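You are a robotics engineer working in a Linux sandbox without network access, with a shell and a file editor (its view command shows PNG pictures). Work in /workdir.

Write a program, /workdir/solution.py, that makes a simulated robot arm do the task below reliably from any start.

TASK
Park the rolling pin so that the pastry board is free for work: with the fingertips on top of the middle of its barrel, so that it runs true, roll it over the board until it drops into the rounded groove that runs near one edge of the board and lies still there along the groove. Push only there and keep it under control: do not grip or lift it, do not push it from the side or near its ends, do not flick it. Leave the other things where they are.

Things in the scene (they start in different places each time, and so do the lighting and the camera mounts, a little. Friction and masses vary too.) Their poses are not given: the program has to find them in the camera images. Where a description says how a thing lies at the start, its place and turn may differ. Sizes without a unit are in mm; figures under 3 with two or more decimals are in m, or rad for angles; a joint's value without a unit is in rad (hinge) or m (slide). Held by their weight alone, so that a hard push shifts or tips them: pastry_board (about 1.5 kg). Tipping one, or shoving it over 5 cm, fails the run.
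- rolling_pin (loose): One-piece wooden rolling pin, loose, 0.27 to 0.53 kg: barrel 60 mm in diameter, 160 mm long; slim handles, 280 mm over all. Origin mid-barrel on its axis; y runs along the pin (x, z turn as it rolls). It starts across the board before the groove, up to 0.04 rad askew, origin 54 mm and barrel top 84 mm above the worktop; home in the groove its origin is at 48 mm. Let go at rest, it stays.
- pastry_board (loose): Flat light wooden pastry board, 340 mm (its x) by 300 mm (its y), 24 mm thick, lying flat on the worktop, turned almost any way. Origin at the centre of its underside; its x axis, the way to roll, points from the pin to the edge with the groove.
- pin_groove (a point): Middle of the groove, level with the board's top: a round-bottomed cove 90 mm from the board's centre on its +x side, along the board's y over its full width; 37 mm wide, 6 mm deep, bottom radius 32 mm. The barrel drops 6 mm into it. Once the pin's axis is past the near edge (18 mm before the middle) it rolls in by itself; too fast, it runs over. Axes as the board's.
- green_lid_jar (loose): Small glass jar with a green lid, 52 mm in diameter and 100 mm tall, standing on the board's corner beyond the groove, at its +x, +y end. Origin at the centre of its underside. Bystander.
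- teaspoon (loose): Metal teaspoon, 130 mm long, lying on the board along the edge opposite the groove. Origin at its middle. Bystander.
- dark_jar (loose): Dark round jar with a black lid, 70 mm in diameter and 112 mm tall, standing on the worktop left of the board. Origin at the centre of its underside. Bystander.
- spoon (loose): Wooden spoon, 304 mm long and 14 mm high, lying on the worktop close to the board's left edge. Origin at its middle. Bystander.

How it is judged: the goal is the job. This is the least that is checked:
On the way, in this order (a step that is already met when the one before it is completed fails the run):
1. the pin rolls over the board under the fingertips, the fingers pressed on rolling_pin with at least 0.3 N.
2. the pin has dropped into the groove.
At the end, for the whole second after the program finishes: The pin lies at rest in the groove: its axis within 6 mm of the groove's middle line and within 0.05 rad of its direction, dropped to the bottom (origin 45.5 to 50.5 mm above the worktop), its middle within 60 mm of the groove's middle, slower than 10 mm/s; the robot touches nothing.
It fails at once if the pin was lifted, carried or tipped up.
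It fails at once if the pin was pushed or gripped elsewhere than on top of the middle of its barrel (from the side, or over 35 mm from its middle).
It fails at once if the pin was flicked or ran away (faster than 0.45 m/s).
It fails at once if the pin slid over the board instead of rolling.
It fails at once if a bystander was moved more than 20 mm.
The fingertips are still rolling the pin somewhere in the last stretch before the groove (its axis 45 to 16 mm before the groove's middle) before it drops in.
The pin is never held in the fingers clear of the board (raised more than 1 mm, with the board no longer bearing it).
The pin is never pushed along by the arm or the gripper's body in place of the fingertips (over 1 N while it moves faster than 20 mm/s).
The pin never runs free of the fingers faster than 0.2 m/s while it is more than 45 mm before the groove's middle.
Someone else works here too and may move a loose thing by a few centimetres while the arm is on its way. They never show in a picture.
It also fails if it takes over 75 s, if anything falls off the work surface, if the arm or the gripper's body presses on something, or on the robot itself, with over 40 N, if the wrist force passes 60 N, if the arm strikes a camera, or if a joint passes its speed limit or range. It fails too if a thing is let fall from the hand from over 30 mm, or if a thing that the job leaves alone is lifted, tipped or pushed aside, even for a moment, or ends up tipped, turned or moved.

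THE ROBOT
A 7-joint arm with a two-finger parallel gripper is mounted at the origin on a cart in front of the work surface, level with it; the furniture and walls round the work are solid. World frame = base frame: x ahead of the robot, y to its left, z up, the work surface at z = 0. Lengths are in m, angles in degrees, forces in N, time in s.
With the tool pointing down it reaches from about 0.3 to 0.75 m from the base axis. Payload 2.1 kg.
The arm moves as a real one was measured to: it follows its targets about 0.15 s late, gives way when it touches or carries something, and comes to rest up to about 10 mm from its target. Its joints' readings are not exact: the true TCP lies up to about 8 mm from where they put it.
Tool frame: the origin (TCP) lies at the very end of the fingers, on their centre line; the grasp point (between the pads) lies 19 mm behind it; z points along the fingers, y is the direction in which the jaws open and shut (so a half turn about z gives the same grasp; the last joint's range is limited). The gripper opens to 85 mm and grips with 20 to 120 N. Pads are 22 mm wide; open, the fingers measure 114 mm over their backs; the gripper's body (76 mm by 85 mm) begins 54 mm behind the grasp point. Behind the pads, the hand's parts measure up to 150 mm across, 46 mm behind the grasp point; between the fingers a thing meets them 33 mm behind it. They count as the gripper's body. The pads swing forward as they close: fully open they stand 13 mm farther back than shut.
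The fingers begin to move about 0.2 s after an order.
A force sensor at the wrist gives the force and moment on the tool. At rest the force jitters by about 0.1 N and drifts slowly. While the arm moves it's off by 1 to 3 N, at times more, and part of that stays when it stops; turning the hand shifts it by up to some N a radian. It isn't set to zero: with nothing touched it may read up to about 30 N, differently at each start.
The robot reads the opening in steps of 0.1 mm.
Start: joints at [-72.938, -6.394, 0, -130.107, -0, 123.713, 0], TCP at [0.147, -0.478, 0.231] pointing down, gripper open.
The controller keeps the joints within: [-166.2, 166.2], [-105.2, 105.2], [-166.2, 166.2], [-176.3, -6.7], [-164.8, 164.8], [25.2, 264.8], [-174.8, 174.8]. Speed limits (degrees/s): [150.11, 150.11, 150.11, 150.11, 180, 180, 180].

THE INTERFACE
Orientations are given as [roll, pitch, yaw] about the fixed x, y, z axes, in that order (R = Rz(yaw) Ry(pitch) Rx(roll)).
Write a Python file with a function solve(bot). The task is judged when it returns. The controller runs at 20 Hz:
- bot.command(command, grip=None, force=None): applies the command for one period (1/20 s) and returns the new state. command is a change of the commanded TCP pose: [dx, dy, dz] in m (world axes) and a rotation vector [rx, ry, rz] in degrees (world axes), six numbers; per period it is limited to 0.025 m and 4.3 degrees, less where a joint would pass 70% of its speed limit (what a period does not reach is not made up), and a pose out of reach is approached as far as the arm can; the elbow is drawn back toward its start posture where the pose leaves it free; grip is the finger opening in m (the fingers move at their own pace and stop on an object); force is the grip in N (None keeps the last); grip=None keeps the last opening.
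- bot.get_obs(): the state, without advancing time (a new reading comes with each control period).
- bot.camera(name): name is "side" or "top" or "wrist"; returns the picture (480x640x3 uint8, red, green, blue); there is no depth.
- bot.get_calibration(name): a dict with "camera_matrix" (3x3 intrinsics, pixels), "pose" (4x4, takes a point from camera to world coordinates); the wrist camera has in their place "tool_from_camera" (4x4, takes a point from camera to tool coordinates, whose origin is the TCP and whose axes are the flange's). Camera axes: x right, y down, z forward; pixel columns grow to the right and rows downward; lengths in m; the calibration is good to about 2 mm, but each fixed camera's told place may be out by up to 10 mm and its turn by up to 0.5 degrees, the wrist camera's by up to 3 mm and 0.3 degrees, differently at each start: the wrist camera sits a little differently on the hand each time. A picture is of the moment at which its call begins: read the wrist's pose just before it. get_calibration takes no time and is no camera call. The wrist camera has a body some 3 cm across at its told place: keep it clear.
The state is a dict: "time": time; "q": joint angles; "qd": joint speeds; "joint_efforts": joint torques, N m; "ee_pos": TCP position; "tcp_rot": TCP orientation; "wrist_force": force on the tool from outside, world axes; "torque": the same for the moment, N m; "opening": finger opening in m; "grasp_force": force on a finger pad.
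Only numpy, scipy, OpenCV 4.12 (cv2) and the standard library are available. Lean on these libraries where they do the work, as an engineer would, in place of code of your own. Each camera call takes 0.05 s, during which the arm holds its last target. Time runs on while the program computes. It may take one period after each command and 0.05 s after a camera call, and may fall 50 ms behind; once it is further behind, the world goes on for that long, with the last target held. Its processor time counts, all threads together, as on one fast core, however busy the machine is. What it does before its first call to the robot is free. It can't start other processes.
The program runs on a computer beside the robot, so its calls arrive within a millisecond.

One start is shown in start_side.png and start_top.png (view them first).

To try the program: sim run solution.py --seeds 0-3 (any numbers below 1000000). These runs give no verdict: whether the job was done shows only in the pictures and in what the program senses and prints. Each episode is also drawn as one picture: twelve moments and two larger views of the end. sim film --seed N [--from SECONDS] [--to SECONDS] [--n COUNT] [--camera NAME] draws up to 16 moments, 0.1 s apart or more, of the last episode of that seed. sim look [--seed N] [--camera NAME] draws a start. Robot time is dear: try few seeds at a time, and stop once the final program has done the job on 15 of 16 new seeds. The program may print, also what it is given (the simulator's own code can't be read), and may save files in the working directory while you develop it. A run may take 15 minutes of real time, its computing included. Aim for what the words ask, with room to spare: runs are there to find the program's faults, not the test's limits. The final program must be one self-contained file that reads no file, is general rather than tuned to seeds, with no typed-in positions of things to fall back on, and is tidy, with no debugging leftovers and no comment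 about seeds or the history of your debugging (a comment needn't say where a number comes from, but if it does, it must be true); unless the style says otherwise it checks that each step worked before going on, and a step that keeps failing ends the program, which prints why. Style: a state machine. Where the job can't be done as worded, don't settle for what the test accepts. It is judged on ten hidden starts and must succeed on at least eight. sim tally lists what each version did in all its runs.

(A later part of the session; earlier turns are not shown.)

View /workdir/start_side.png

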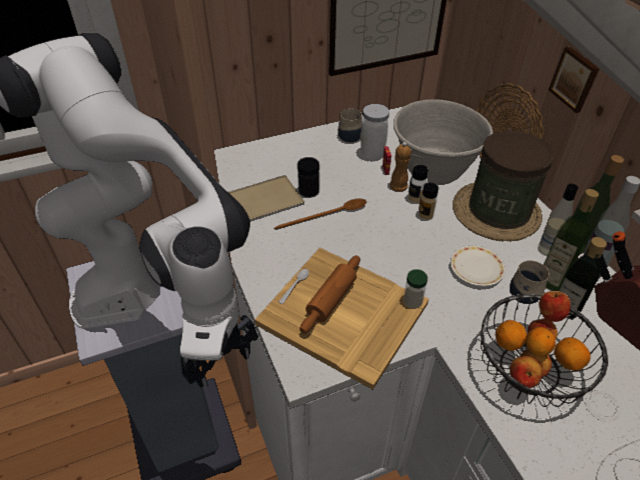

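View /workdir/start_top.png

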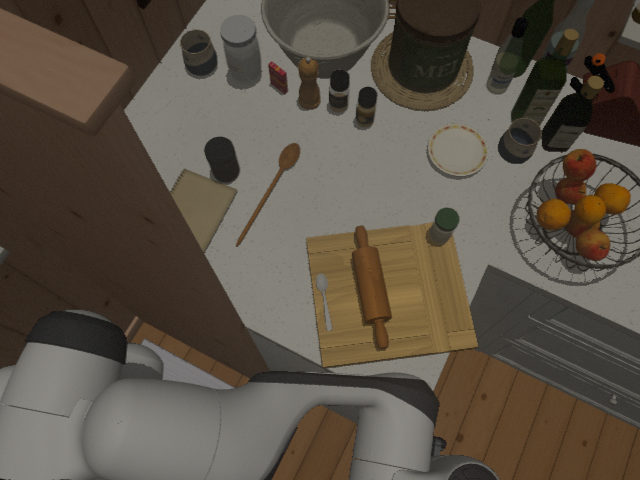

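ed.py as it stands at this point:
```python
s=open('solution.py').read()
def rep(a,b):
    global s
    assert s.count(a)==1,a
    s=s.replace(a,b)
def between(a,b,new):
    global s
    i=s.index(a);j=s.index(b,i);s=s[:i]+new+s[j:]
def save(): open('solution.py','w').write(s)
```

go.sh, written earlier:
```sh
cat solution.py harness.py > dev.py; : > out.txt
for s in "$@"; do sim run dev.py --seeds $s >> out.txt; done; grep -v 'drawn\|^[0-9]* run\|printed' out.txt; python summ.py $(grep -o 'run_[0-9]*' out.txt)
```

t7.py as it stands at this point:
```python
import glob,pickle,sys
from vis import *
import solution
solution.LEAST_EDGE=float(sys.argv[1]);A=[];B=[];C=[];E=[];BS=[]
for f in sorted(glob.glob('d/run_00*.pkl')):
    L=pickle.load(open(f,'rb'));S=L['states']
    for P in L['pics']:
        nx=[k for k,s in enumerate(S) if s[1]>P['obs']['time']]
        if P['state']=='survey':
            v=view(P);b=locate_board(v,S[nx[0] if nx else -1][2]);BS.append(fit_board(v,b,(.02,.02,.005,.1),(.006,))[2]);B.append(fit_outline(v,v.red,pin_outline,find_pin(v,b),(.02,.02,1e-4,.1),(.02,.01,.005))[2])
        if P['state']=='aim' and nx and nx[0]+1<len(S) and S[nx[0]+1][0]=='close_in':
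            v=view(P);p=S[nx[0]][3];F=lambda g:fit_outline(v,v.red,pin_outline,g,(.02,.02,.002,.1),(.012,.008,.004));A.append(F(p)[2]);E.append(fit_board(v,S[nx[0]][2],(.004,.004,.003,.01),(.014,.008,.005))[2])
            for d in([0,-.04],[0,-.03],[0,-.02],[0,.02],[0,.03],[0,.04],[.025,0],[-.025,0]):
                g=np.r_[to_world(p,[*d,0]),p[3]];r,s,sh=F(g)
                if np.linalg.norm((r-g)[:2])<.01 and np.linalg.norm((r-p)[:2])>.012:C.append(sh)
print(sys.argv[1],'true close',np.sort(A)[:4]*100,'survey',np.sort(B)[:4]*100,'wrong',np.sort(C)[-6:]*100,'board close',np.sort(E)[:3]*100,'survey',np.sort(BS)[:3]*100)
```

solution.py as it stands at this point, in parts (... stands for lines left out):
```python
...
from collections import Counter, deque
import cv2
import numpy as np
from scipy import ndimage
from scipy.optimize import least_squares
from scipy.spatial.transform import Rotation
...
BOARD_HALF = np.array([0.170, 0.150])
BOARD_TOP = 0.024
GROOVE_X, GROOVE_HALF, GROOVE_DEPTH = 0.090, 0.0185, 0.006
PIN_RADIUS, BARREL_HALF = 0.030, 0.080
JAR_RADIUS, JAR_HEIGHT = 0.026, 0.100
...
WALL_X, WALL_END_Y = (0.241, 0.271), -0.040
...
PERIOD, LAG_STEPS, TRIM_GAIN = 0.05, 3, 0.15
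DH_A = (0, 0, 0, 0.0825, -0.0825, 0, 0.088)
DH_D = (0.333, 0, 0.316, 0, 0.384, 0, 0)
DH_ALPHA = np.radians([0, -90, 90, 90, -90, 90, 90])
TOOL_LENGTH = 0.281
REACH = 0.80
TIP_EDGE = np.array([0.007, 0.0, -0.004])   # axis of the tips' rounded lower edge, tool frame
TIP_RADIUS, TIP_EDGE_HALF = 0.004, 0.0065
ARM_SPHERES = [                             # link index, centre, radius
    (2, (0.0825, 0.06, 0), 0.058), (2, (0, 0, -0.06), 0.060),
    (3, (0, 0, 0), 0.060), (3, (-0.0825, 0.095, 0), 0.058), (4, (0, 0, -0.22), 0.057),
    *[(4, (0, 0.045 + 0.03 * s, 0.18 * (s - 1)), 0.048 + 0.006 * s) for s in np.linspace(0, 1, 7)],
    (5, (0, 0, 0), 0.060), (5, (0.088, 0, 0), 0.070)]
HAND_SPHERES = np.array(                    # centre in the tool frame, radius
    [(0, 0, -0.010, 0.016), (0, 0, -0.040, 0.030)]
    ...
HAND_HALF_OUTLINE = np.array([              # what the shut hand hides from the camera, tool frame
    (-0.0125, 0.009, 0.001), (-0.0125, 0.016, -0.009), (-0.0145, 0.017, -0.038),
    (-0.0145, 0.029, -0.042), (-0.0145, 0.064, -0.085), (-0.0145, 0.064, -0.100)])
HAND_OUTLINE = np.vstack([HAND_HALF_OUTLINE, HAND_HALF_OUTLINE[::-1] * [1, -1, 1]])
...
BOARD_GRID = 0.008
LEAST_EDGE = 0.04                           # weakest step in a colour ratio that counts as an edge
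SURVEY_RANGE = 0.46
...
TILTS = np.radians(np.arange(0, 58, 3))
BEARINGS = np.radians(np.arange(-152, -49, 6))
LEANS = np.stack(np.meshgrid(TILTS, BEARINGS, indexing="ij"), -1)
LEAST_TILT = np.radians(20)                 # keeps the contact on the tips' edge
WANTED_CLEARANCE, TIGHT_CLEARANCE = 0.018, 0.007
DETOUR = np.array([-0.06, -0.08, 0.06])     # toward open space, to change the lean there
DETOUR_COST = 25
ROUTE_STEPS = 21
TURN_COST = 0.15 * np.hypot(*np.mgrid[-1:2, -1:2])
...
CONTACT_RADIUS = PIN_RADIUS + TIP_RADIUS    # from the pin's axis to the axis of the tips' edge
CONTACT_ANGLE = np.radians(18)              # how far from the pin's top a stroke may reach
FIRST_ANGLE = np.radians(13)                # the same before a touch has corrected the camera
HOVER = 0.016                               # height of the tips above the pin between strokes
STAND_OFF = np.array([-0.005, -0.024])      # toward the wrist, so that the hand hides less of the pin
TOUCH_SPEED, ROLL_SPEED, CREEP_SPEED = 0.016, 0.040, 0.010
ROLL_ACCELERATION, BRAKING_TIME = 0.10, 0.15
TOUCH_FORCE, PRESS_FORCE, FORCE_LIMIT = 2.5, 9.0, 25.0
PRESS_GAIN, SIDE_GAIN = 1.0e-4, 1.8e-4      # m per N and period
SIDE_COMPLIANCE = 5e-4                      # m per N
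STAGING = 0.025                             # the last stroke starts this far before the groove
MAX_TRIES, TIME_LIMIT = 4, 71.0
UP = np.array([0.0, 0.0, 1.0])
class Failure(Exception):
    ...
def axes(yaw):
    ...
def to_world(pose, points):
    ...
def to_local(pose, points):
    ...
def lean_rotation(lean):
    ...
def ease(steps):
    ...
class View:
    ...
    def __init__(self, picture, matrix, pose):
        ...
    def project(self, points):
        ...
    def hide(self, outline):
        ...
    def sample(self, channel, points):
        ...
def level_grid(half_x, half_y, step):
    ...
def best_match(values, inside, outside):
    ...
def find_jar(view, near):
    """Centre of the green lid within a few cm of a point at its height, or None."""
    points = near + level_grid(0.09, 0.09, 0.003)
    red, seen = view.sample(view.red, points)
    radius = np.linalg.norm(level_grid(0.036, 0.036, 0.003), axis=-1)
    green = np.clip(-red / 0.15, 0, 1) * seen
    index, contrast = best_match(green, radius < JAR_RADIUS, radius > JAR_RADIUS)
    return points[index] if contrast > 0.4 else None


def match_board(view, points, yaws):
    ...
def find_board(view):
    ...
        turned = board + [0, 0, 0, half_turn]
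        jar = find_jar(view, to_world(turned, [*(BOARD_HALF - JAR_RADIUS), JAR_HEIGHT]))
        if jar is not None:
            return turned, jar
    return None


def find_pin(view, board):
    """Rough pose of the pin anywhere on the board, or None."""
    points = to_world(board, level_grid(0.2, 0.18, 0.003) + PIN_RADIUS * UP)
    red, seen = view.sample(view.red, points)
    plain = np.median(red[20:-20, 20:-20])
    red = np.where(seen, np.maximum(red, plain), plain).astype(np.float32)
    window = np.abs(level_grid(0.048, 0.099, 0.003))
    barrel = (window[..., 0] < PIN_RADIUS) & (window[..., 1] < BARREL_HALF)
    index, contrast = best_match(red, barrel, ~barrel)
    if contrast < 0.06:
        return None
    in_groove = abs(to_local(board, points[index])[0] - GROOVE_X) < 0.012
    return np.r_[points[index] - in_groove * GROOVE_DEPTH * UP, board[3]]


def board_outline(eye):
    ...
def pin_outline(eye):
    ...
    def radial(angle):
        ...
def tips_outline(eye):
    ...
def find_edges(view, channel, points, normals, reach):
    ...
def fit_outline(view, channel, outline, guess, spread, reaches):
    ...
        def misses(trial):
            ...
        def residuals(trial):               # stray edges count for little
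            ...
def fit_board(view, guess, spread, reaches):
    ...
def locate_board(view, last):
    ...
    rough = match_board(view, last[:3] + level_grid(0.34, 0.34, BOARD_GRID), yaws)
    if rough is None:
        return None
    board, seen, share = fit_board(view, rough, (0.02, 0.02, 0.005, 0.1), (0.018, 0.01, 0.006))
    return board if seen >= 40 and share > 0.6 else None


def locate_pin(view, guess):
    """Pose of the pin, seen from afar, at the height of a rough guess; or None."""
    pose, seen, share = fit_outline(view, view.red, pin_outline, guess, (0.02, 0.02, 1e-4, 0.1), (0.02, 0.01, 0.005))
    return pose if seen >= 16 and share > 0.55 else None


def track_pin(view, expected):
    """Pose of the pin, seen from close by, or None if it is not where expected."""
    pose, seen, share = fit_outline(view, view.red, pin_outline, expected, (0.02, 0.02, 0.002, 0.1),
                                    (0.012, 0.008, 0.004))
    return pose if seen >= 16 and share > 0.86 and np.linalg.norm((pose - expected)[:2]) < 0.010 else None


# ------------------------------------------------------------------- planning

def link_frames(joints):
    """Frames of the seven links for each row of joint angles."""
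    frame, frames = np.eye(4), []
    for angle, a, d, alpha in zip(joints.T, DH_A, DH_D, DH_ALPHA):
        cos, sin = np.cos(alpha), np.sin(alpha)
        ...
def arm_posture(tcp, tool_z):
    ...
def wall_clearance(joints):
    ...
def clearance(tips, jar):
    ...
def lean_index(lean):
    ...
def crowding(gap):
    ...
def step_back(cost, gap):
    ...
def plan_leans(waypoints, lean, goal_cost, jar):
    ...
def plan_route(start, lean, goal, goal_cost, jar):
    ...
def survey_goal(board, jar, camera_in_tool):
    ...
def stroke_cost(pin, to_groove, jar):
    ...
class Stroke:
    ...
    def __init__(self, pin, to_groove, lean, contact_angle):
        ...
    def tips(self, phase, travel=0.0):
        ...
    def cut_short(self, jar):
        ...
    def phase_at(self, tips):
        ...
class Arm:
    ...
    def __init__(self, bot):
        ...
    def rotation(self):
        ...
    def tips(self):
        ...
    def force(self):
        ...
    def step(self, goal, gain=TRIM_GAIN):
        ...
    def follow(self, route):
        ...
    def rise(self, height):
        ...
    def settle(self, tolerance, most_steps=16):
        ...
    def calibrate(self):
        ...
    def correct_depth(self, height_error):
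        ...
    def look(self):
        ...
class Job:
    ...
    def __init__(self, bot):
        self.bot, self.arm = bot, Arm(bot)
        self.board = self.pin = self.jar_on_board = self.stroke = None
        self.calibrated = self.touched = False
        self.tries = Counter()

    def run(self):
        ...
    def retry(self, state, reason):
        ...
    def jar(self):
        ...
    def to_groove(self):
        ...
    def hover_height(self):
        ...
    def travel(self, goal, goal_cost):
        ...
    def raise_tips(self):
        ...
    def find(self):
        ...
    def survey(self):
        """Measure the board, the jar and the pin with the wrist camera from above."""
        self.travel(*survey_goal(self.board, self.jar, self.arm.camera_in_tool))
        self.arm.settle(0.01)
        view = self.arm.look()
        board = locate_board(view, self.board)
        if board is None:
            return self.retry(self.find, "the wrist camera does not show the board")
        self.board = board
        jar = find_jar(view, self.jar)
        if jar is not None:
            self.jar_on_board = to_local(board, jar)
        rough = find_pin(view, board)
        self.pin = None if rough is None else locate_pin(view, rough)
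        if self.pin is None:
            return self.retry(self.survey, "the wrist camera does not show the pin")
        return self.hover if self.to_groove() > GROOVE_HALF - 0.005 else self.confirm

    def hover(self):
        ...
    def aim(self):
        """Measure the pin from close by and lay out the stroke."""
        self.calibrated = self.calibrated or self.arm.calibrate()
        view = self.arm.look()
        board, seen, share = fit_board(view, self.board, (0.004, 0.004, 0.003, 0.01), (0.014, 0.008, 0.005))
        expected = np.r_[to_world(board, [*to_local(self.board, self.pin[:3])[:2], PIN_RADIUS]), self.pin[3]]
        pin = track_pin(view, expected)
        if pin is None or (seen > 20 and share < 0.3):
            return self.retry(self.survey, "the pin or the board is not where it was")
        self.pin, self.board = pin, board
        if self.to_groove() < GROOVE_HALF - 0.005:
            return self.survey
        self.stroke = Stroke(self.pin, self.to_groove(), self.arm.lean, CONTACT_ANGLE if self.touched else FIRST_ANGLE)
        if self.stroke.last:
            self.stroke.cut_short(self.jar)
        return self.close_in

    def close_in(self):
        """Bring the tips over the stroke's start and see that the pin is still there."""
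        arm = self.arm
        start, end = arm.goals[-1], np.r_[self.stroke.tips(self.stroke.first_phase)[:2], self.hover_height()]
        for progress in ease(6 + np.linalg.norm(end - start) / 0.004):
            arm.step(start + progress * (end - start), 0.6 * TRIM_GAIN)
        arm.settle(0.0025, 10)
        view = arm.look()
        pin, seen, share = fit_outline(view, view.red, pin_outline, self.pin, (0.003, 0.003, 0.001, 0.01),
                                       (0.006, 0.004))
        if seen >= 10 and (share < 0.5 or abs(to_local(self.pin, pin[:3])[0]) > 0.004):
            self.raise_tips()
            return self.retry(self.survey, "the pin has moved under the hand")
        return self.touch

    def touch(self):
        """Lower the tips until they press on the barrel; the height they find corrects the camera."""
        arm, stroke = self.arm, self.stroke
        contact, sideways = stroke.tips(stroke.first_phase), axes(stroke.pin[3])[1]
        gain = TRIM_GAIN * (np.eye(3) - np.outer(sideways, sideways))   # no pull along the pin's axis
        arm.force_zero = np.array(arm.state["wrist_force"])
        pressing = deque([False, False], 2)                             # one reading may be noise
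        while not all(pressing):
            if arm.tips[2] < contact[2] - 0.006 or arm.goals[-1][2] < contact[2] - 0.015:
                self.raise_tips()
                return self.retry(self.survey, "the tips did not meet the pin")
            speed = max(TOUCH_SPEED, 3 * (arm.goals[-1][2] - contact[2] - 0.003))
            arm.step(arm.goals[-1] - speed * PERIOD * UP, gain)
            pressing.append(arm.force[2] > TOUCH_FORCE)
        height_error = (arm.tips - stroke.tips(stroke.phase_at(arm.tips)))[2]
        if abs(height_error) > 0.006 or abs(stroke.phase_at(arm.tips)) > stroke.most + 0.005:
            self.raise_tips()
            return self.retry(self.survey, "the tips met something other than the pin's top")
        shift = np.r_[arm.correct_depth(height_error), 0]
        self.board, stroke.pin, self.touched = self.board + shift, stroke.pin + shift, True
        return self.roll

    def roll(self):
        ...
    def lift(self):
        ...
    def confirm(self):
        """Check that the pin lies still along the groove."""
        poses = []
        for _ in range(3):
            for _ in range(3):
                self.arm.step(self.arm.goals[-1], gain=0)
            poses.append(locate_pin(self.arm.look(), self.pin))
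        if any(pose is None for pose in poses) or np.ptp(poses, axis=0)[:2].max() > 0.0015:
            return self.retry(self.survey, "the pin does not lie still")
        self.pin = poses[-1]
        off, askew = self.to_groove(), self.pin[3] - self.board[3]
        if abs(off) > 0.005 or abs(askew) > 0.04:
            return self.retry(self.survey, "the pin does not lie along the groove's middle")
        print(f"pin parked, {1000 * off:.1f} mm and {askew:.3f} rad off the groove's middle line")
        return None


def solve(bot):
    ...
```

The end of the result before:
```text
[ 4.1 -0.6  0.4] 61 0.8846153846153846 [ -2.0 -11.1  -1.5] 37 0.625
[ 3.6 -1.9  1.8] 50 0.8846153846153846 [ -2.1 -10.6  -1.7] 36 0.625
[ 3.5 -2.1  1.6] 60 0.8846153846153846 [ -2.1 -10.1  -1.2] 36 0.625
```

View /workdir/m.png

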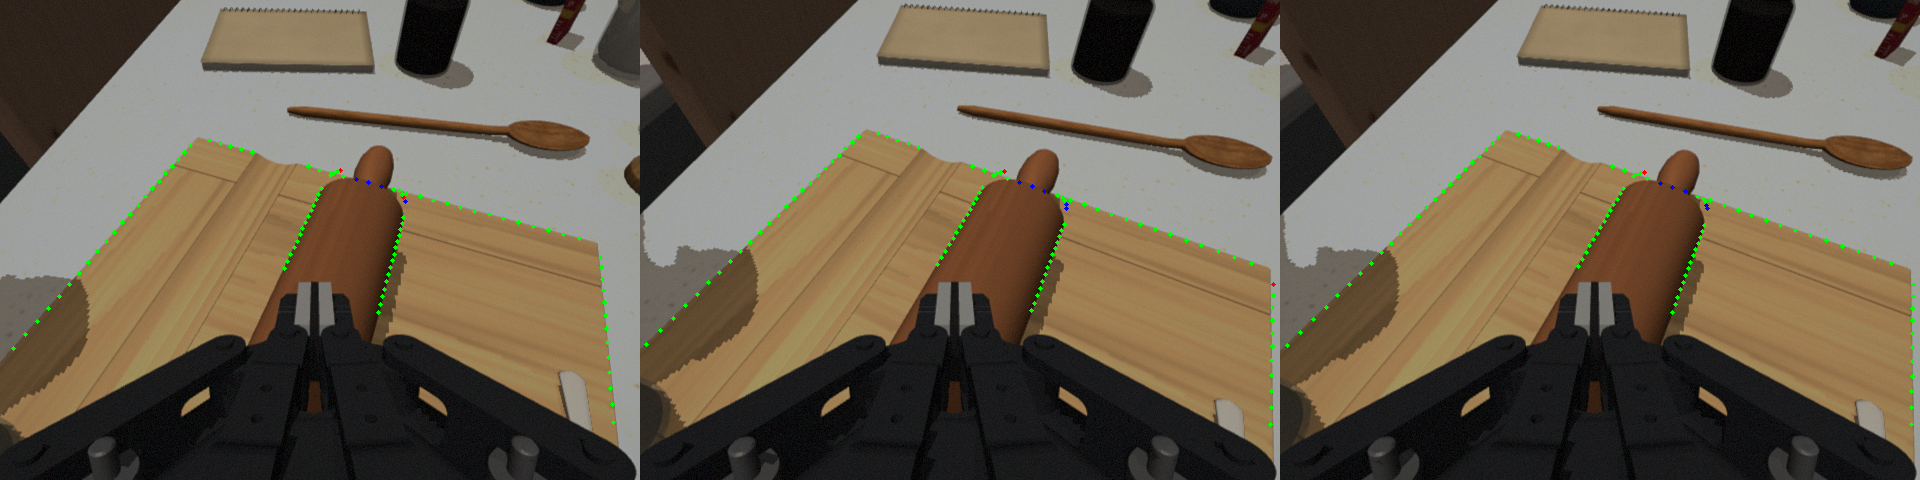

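```bash
cd /workdir; python - <<'E'
from ed import *
rep("def find_pin(view, board):",'''def pin_colour(view, board):
    """The red ratio above the board's own, so that board and worktop look alike."""
    red, seen = view.sample(view.red, to_world(board, level_grid(*BOARD_HALF, 0.01)))
    return np.maximum(view.red - np.percentile(red[seen], 35), 0).astype(np.float32)


def find_pin(view, board):''')
rep('''    red, seen = view.sample(view.red, points)
    plain = np.median(red[20:-20, 20:-20])
    red = np.where(seen, np.maximum(red, plain), plain).astype(np.float32)
''','''    red, seen = view.sample(pin_colour(view, board), points)
''')
rep("best_match(red, barrel, ~barrel)","best_match(red * seen, barrel, ~barrel)")
between("def locate_pin(","# ------------------------------------------------------------------- planning",'''def fit_pin(view, board, guess, spread, reaches):
    return fit_outline(view, pin_colour(view, board), pin_outline, guess, spread, reaches)


def locate_pin(view, board):
    """Pose of the pin anywhere on the board, seen from afar, or None."""
    rough = find_pin(view, board)
    if rough is None:
        return None
    pose, seen, share = fit_pin(view, board, rough, (0.02, 0.02, 1e-4, 0.1), (0.02, 0.01, 0.005))
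    return pose if seen >= 16 and share > 0.55 else None


def track_pin(view, board, expected, strict):
    """Pose of the pin, seen from close by, or None if it is not where expected."""
    pose, seen, share = fit_pin(view, board, expected, (0.02, 0.02, 0.002, 0.1), (0.012, 0.008, 0.004))
    least_share, most_shift = (0.86, 0.010) if strict else (0.5, 0.014)
    return pose if seen >= 16 and share > least_share and np.linalg.norm((pose - expected)[:2]) < most_shift else None


''')
between("        rough = find_pin(view, board)\n        self.pin","        return self.hover if",'''        pin = locate_pin(view, board)
        if pin is None:
            return self.retry(self.survey, "the wrist camera does not show the pin")
        # A pin that turns out not to have moved after all is merely hard to see from close by.
        self.strict = self.pin is None or np.linalg.norm((pin - self.pin)[:2]) > 0.010
        self.pin = pin
''')
rep("track_pin(view, expected)\n","track_pin(view, board, expected, self.strict)\n")
rep("        self.calibrated = self.touched = False\n","        self.calibrated, self.touched, self.strict = False, False, True\n")
between("        view = arm.look()\n        pin, seen, share = fit_outline","            self.raise_tips()",'''        pin, seen, share = fit_pin(arm.look(), self.board, self.pin, (0.003, 0.003, 0.001, 0.01), (0.006, 0.004))
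        if seen >= 10 and ((self.strict and share < 0.5) or abs(to_local(self.pin, pin[:3])[0]) > 0.004):
''')
rep("locate_pin(self.arm.look(), self.pin)","locate_pin(self.arm.look(), self.board)")
save()
t=open('t7.py').read()
t=t.replace("fit_outline(v,v.red,pin_outline,find_pin(v,b),","fit_pin(v,b,find_pin(v,b),").replace("fit_outline(v,v.red,pin_outline,g,","fit_pin(v,S[nx[0]][2],g,")
t=t.replace("        if P['state']=='aim' and nx and nx[0]+1<len(S) and S[nx[0]+1][0]=='close_in':","""        if P['state']=='close_in' and nx and S[nx[0]+1][0]=='touch':
            r=fit_pin(view(P),P['board'],P['pin'],(.003,.003,.001,.01),(.006,.004));G.append((r[2]*100,abs(to_local(P['pin'],r[0][:3])[0])*1e3,r[1]))
        if P['state']=='aim' and '111936' in f and P['obs']['time']>9:
            v=view(P);b=fit_board(v,P['board'],(.004,.004,.003,.01),(.014,.008,.005))[0];ex=np.r_[to_world(b,[*to_local(P['board'],P['pin'][:3])[:2],.03]),P['pin'][3]];r=fit_pin(v,b,ex,(.02,.02,.002,.1),(.012,.008,.004));print('seed51',to_local(ex,r[0][:3])*1e3,r[1:])
        if P['state']=='aim' and nx and nx[0]+1<len(S) and S[nx[0]+1][0]=='close_in':""").replace("BS=[]","BS=[];G=[]")+"G=np.array(G);print('last look: share',np.sort(G[:,0])[:4],'shift',np.sort(G[:,1])[-4:],'seen',np.sort(G[:,2])[:4])\n"
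open('t7.py','w').write(t)
E
awk 'length>120{print FILENAME": "FNR}' solution.py; python t7.py 0.04; sh go.sh 51 52
```

```text
seed51 [-2.3 -1.4 -1.5] (np.int64(33), np.float64(1.0))
seed51 [-2.3 -0.5 -1.0] (np.int64(32), np.float64(1.0))
seed51 [-2.6 -0.5 -1.0] (np.int64(33), np.float64(1.0))
0.04 true close [100.0 100.0 100.0 100.0] survey [ 81.2 100.0 100.0 100.0] wrong [37.5 37.5 41.7 41.7 50.0 50.0] board close [50.0 63.6 64.0] survey [85.4 86.5 90.4]
last look: share [100.0 100.0 100.0 100.0] shift [0.6 0.7 0.7 0.8] seen [12.0 12.0 13.0 13.0]
seed 51: ran (36.57 s, 0.97 s of it while the program computed)
  peaks (forces smoothed over 0.04 s; joint_speed as a share of its limit): {'wrist_N': 13.22, 'joint_speed': 0.34}
    pin parked, -0.7 mm and -0.004 rad off the groove's middle line
    log run_00111936
seed 52: ran (36.38 s, 1.18 s of it while the program computed)
  peaks (forces smoothed over 0.04 s; joint_speed as a share of its limit): {'wrist_N': 15.31, 'joint_speed': 0.24}
    pin parked, -2.2 mm and -0.006 rad off the groove's middle line
    log run_00122066
run_00111936 T 35.1 board [ 566.5 -209.7  167.7] vs find [ 2.5 -9.7] wall 18@25.2 jar 21 bowl 98 cal [-0.7 -0.5 -4.7] jarmoved 4 q7 77
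   survey 4.3 pin [-91.7 -12.1  30.0] skew 0.017
   11.0 to  93.9 lean [ 54 -80] plan 23.0 got [21.9  0.0] ang -9..12 y 3 Fz [ 6.1 13.0] Fy 0.9 Fx 1.6 v 56 apex [33.2 -3.5] d.u -0.3 hover 9
   16.2 to  72.7 lean [ 54 -80] plan 21.1 got [18.5 -4.5] ang -7..13 y 1 Fz [ 5.2 13.2] Fy 1.2 Fx 2.0 v 55 apex [33.6 -2.4] d.u -0.3 hover 15
   24.2 to  49.3 lean [  39 -152] plan 22.8 got [21.2  0.7] ang -17..10 y 1 Fz [ 5.0 12.6] Fy 1.8 Fx 2.3 v 50 apex [33.3  0.3] d.u 0.8 hover 12
   30.4 to  27.2 lean [  27 -134] plan 23.2 got [31.1  2.7] ang -14..0 y 0 Fz [ 6.0 13.1] Fy 1.2 Fx 4.0 v 56 apex [0.0 0.0] d.u 0.5 hover 15
   survey 34.6 pin [  0.8 -11.1  24.0] skew -0.004
run_00122066 T 35.0 board [ 495.7 -200.8  103.2] vs find [ 3.7 -0.8] wall 20@29.9 jar 21 bowl 322 cal [-3.6  0.2 -4.7] jarmoved 6 q7 74
   survey 3.9 pin [-112.9   17.9   30.0] skew -0.040
   10.1 to 113.5 lean [  21 -128] plan 22.1 got [21.5  0.8] ang -12..10 y 3 Fz [ 6.0 12.2] Fy 3.2 Fx 2.0 v 54 apex [33.9  0.6] d.u -0.7 hover 11
   15.4 to  92.2 lean [  24 -116] plan 22.0 got [21.4  0.5] ang -13..13 y 2 Fz [ 4.8 14.2] Fy 4.8 Fx 2.2 v 54 apex [33.2 -0.6] d.u -0.8 hover 13
   20.6 to  70.7 lean [  27 -110] plan 22.8 got [22.2  0.6] ang -14..14 y 2 Fz [ 5.1 14.0] Fy 4.4 Fx 2.3 v 57 apex [33.2 -0.7] d.u -0.9 hover 14
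   25.9 to  48.7 lean [  33 -110] plan 23.6 got [23.5 -0.3] ang -15..12 y 1 Fz [ 5.0 13.3] Fy 4.0 Fx 2.3 v 61 apex [33.5  1.4] d.u -0.9 hover 14
   30.8 to  25.3 lean [  36 -104] plan 21.3 got [23.6 -0.0] ang -13..15 y 3 Fz [ 5.0 15.4] Fy 4.8 Fx 2.9 v 61 apex [0.0 0.0] d.u -0.9 hover 14
   survey 34.4 pin [ 2.2 11.6 24.0] skew -0.006
```

```bash
cd /workdir; sed -i 's/if abs(height_error) > 0.006 or/if not -0.006 < height_error < 0.009 or/' solution.py; md5sum solution.py; sim run solution.py --seeds 100-103 | grep -v printed; sim run solution.py --seeds 104-107 | grep -v printed
```

```text
d834979f7cc68553bfa0c2dba08d4380  solution.py
seed 100: ran (26.38 s, 0.93 s of it while the program computed)
  peaks (forces smoothed over 0.04 s; joint_speed as a share of its limit): {'wrist_N': 13.66, 'joint_speed': 0.23}
    pin parked, -1.5 mm and -0.006 rad off the groove's middle line
seed 101: ran (47.3 s, 1.2 s of it while the program computed)
  peaks (forces smoothed over 0.04 s; joint_speed as a share of its limit): {'wrist_N': 9.55, 'joint_speed': 0.32}
    pin parked, 1.3 mm and -0.002 rad off the groove's middle line
seed 102: ran (31.22 s, 1.02 s of it while the program computed)
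  peaks (forces smoothed over 0.04 s; joint_speed as a share of its limit): {'wrist_N': 12.99, 'joint_speed': 0.3}
    pin parked, -0.4 mm and -0.002 rad off the groove's middle line
seed 103: ran (25.52 s, 0.97 s of it while the program computed)
  peaks (forces smoothed over 0.04 s; joint_speed as a share of its limit): {'wrist_N': 10.53, 'joint_speed': 0.2}
    pin parked, -0.3 mm and 0.012 rad off the groove's middle line
seed 100 drawn, picture: /workdir/pics/film_34_100.png
seed 101 drawn, picture: /workdir/pics/film_34_101.png
seed 102 drawn, picture: /workdir/pics/film_34_102.png
seed 103 drawn, picture: /workdir/pics/film_34_103.png
4 run
seed 104: ran (40.85 s, 0.95 s of it while the program computed)
  peaks (forces smoothed over 0.04 s; joint_speed as a share of its limit): {'wrist_N': 13.75, 'joint_speed': 0.3}
    pin parked, -1.5 mm and -0.010 rad off the groove's middle line
seed 105: ran (43.05 s, 1.25 s of it while the program computed)
  peaks (forces smoothed over 0.04 s; joint_speed as a share of its limit): {'wrist_N': 16.16, 'joint_speed': 0.21}
    pin parked, 0.7 mm and -0.003 rad off the groove's middle line
seed 106: ran (34.51 s, 1.16 s of it while the program computed)
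  peaks (forces smoothed over 0.04 s; joint_speed as a share of its limit): {'wrist_N': 14.19, 'joint_speed': 0.38}
    the pin or the board is not where it was: trying again
    pin parked, 1.3 mm and 0.000 rad off the groove's middle line
seed 107: ran (34.53 s, 1.03 s of it while the program computed)
  peaks (forces smoothed over 0.04 s; joint_speed as a share of its limit): {'wrist_N': 9.92, 'joint_speed': 0.27}
    pin parked, -0.3 mm and 0.002 rad off the groove's middle line
seed 104 drawn, picture: /workdir/pics/film_38_104.png
seed 105 drawn, picture: /workdir/pics/film_38_105.png
seed 106 drawn, picture: /workdir/pics/film_38_106.png
seed 107 drawn, picture: /workdir/pics/film_38_107.png
4 run
```

View /workdir/pics/film_38_106.png

```bash
cd /workdir; sim run solution.py --seeds 108-111 | grep -v 'printed\|drawn'; sim run solution.py --seeds 112-115 | grep -v 'printed\|drawn'
```

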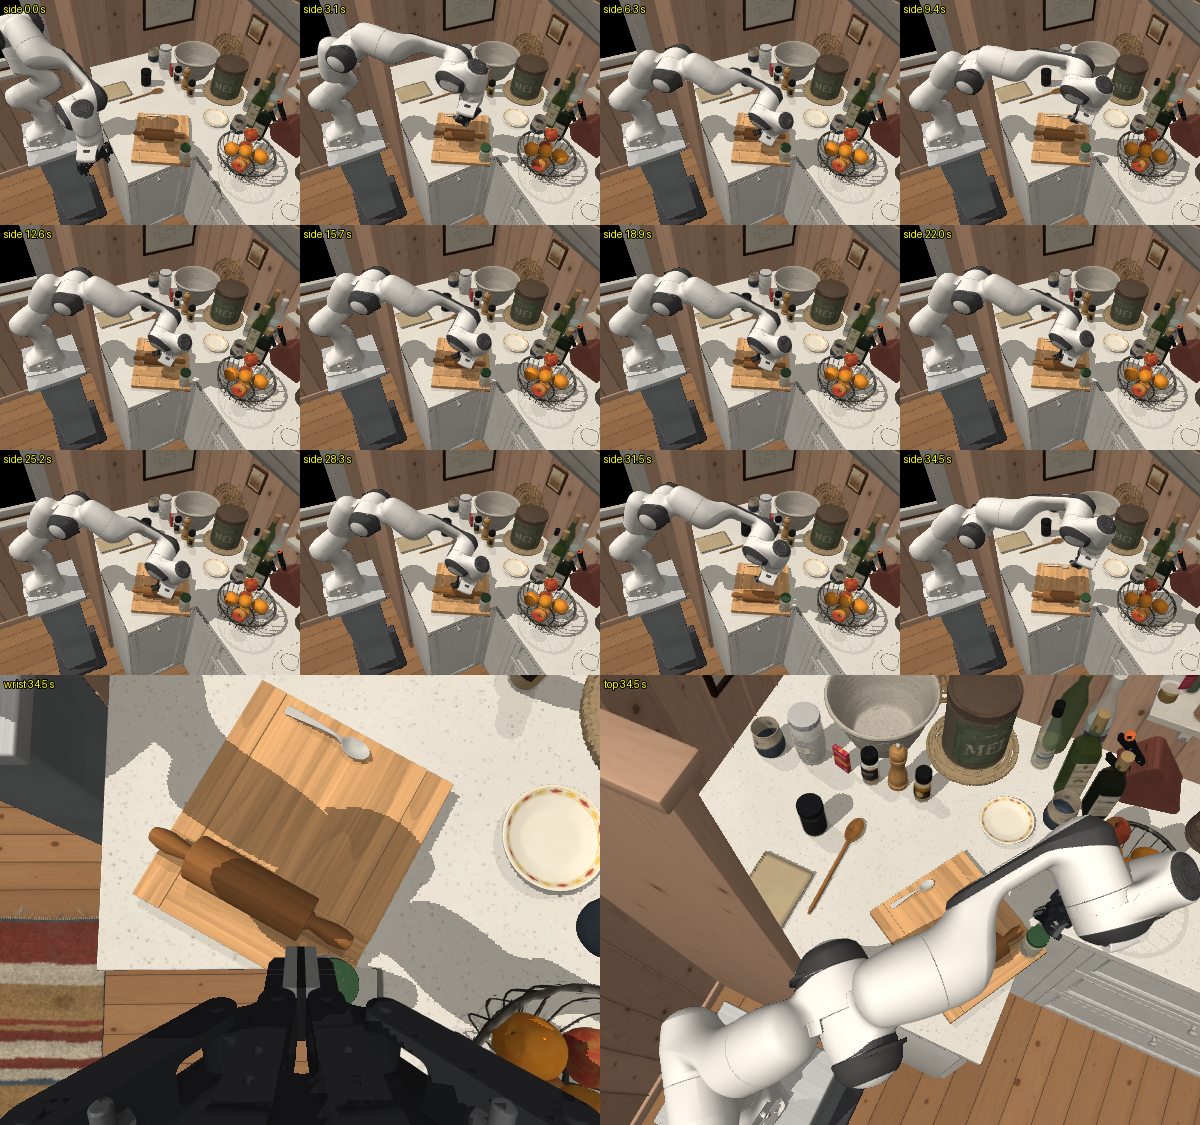

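```text
seed 108: ran (42.46 s, 0.76 s of it while the program computed)
  peaks (forces smoothed over 0.04 s; joint_speed as a share of its limit): {'wrist_N': 14.99, 'joint_speed': 0.32}
    the pin or the board is not where it was: trying again
    pin parked, 0.5 mm and -0.000 rad off the groove's middle line
seed 109: ran (40.22 s, 0.82 s of it while the program computed)
  peaks (forces smoothed over 0.04 s; joint_speed as a share of its limit): {'wrist_N': 14.21, 'joint_speed': 0.31}
    pin parked, 0.2 mm and -0.003 rad off the groove's middle line
seed 110: ran (48.73 s, 1.02 s of it while the program computed)
  peaks (forces smoothed over 0.04 s; joint_speed as a share of its limit): {'wrist_N': 12.29, 'joint_speed': 0.2}
    pin parked, 1.2 mm and 0.001 rad off the groove's middle line
seed 111: ran (28.8 s, 0.55 s of it while the program computed)
  peaks (forces smoothed over 0.04 s; joint_speed as a share of its limit): {'wrist_N': 10.21, 'joint_speed': 0.3}
    pin parked, 0.3 mm and 0.004 rad off the groove's middle line
4 run
seed 112: ran (54.46 s, 1.26 s of it while the program computed)
  peaks (forces smoothed over 0.04 s; joint_speed as a share of its limit): {'wrist_N': 13.94, 'joint_speed': 0.29}
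    pin parked, -1.9 mm and -0.006 rad off the groove's middle line
seed 113: ran (40.72 s, 1.32 s of it while the program computed)
  peaks (forces smoothed over 0.04 s; joint_speed as a share of its limit): {'wrist_N': 9.8, 'joint_speed': 0.25}
    pin parked, 0.6 mm and 0.005 rad off the groove's middle line
seed 114: ran (35.03 s, 0.93 s of it while the program computed)
  peaks (forces smoothed over 0.04 s; joint_speed as a share of its limit): {'wrist_N': 10.18, 'joint_speed': 0.29}
    pin parked, -0.2 mm and 0.001 rad off the groove's middle line
seed 115: ran (43.77 s, 1.17 s of it while the program computed)
  peaks (forces smoothed over 0.04 s; joint_speed as a share of its limit): {'wrist_N': 10.63, 'joint_speed': 0.28}
    pin parked, -0.8 mm and 0.003 rad off the groove's middle line
4 run
```

```bash
cd /workdir; python - <<'E'
import cv2,glob,numpy as np
I=[cv2.putText(cv2.resize(cv2.imread(glob.glob(f'pics/film_*_{s}.png')[0])[675:1020,60:540],(480,345)),str(s),(5,335),0,.8,(0,255,255),2) for s in range(100,116)]
cv2.imwrite('m.png',np.vstack([np.hstack(I[i:i+4]) for i in range(0,16,4)]))
E
cp $(sim film --seed 108 --from 3.5 --to 11 --n 6 --camera wrist | cut -d' ' -f2) w.png; cp $(sim film --seed 111 --from 20.6 --to 24.4 --n 16 --camera wrist | cut -d' ' -f2) w2.png; sim tally; md5sum solution.py
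```

View /workdir/m.png

View /workdir/w.png

View /workdir/w2.png

```text
versions 1-1: 1 runs
version 2, probe1.py: 3 runs, on seeds 5-7; peak wrist force 7 N, highest fall 0 mm, largest shift of a thing to be left alone 0 mm
version 3, probe2.py: 1 runs, on seeds 3; peak wrist force 0 N, highest fall 0 mm, largest shift of a thing to be left alone 0 mm
version 4, probe3.py: 1 runs, on seeds 6; peak wrist force 4 N, highest fall 0 mm, largest shift of a thing to be left alone 0 mm
version 5, dev.py: 1 runs, on seeds 7; peak wrist force 13 N, highest fall 0 mm, largest shift of a thing to be left alone 0 mm
version 6, dev.py: 4 runs, on seeds 6,11,15,22; peak wrist force 12 N, highest fall 0 mm, largest shift of a thing to be left alone 0 mm
version 7, dev.py: 4 runs, on seeds 6,11,15,22; peak wrist force 12 N, highest fall 0 mm, largest shift of a thing to be left alone 13 mm
version 8, dev.py: 2 runs, on seeds 3,22; peak wrist force 10 N, highest fall 0 mm, largest shift of a thing to be left alone 2 mm
version 9, dev.py: 5 runs, on seeds 1,13,18,20,34; peak wrist force 13 N, highest fall 0 mm, largest shift of a thing to be left alone 0 mm
version 10, dev.py: 4 runs, on seeds 19-20,24,28; peak wrist force 13 N, highest fall 0 mm, largest shift of a thing to be left alone 0 mm
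version 11, dev.py: 2 runs, on seeds 50-51; peak wrist force 11 N, highest fall 0 mm, largest shift of a thing to be left alone 0 mm
version 12, dev.py: 2 runs, on seeds 51-52; peak wrist force 15 N, highest fall 0 mm, largest shift of a thing to be left alone 0 mm
version 13, solution.py as it stands: 16 runs, on seeds 100-115; peak wrist force 16 N, highest fall 0 mm, largest shift of a thing to be left alone 1 mm
d834979f7cc68553bfa0c2dba08d4380  solution.py
```

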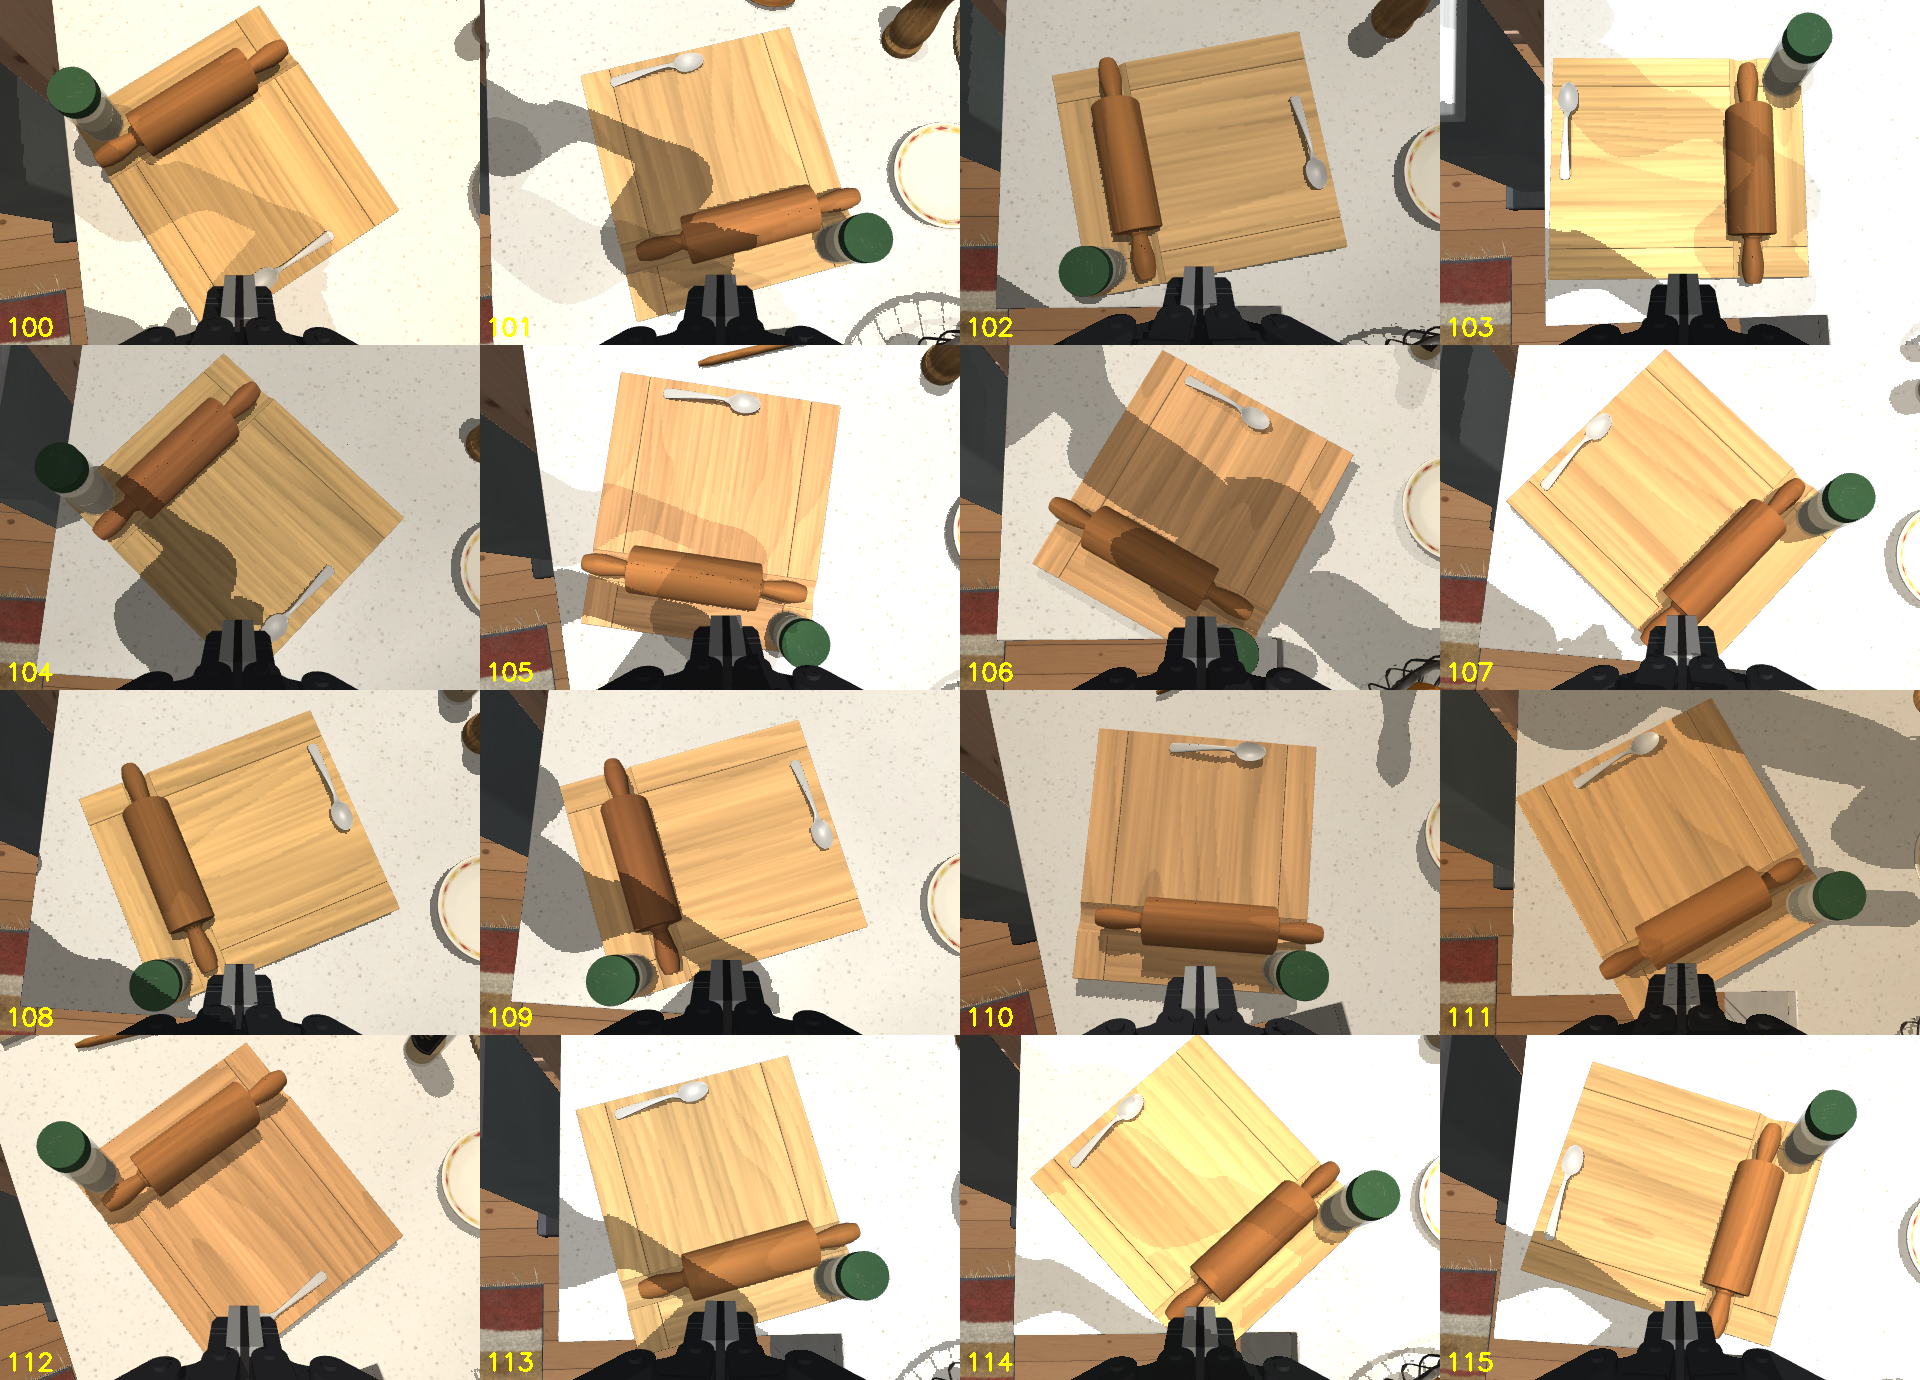

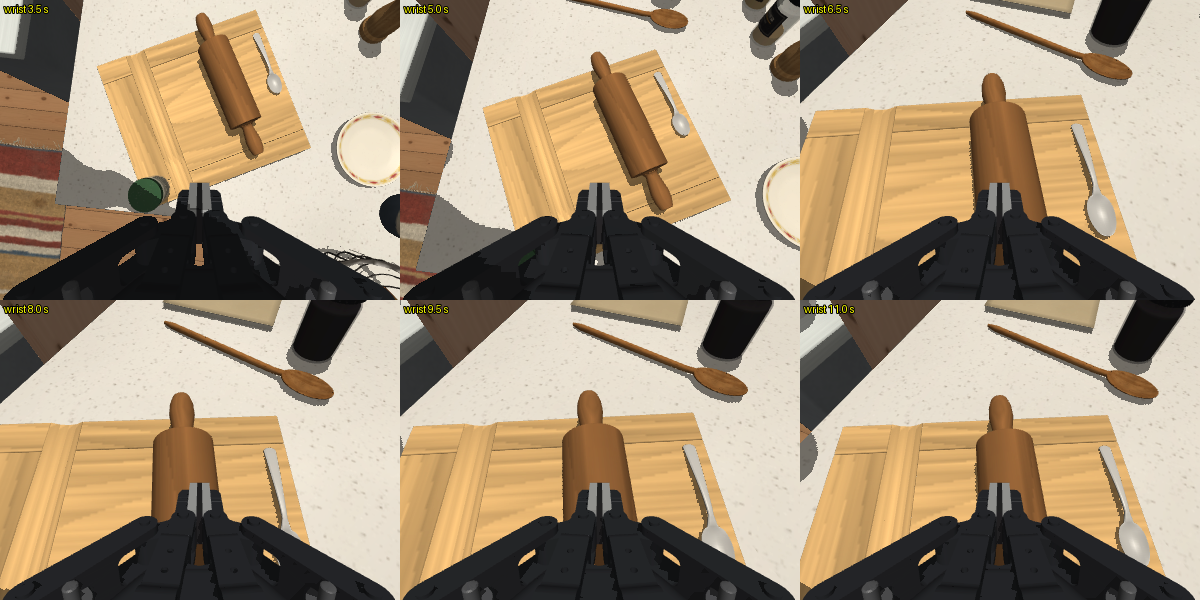

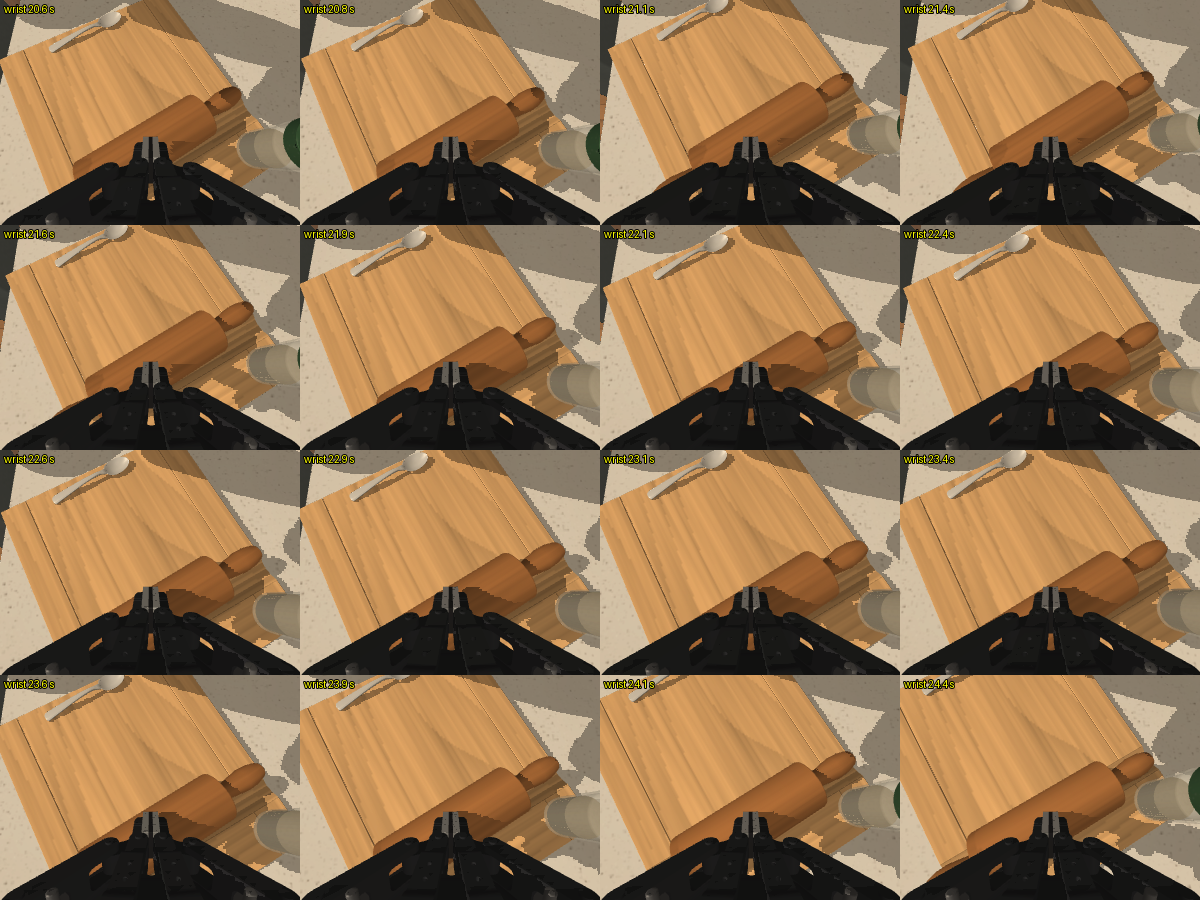

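```bash
cd /workdir; cp $(sim film --seed 108 --from 27 --to 39 --n 16 --camera wrist | cut -d' ' -f2) w.png; grep -n -i 'seed\|debug' solution.py; python -c "import ast;ast.parse(open('solution.py').read());print('ok')"
```

View /workdir/w.png

```text
ok
```

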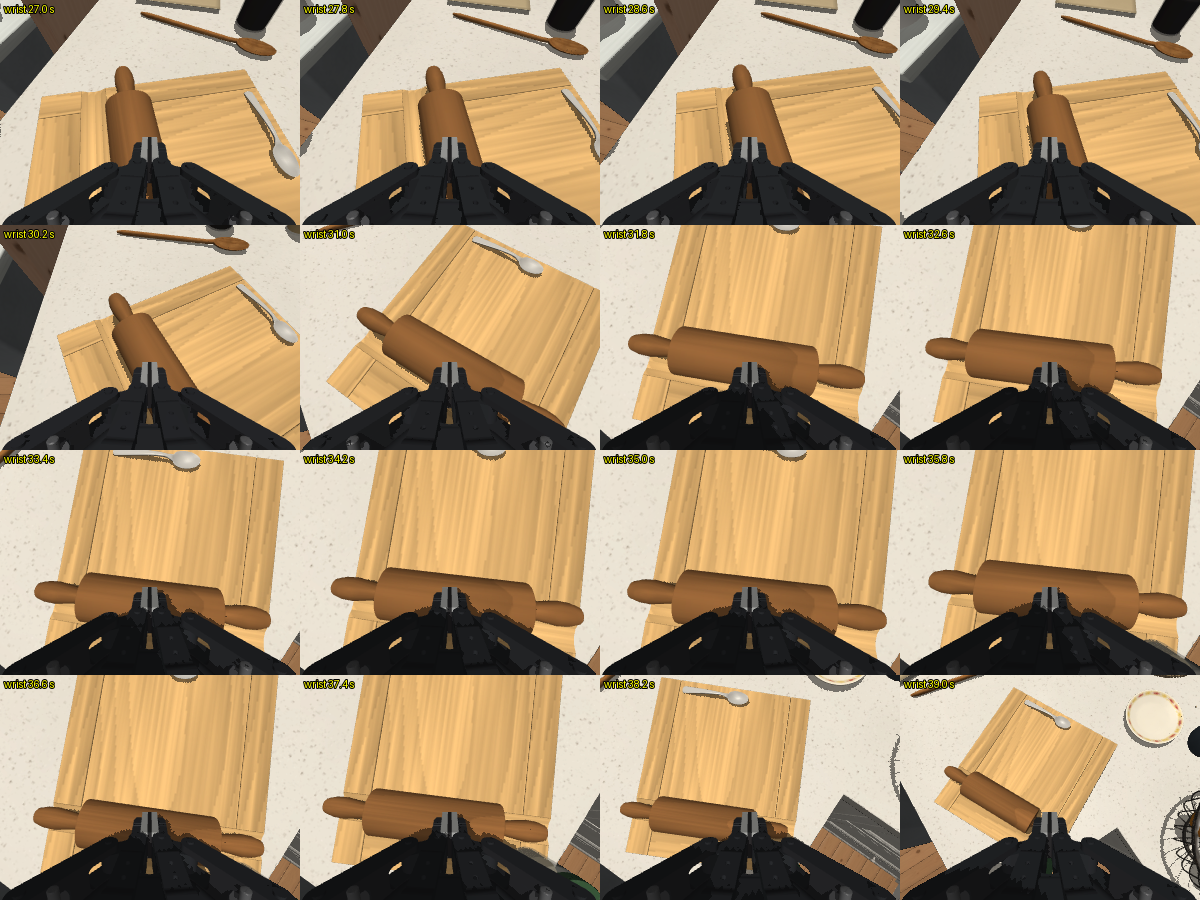

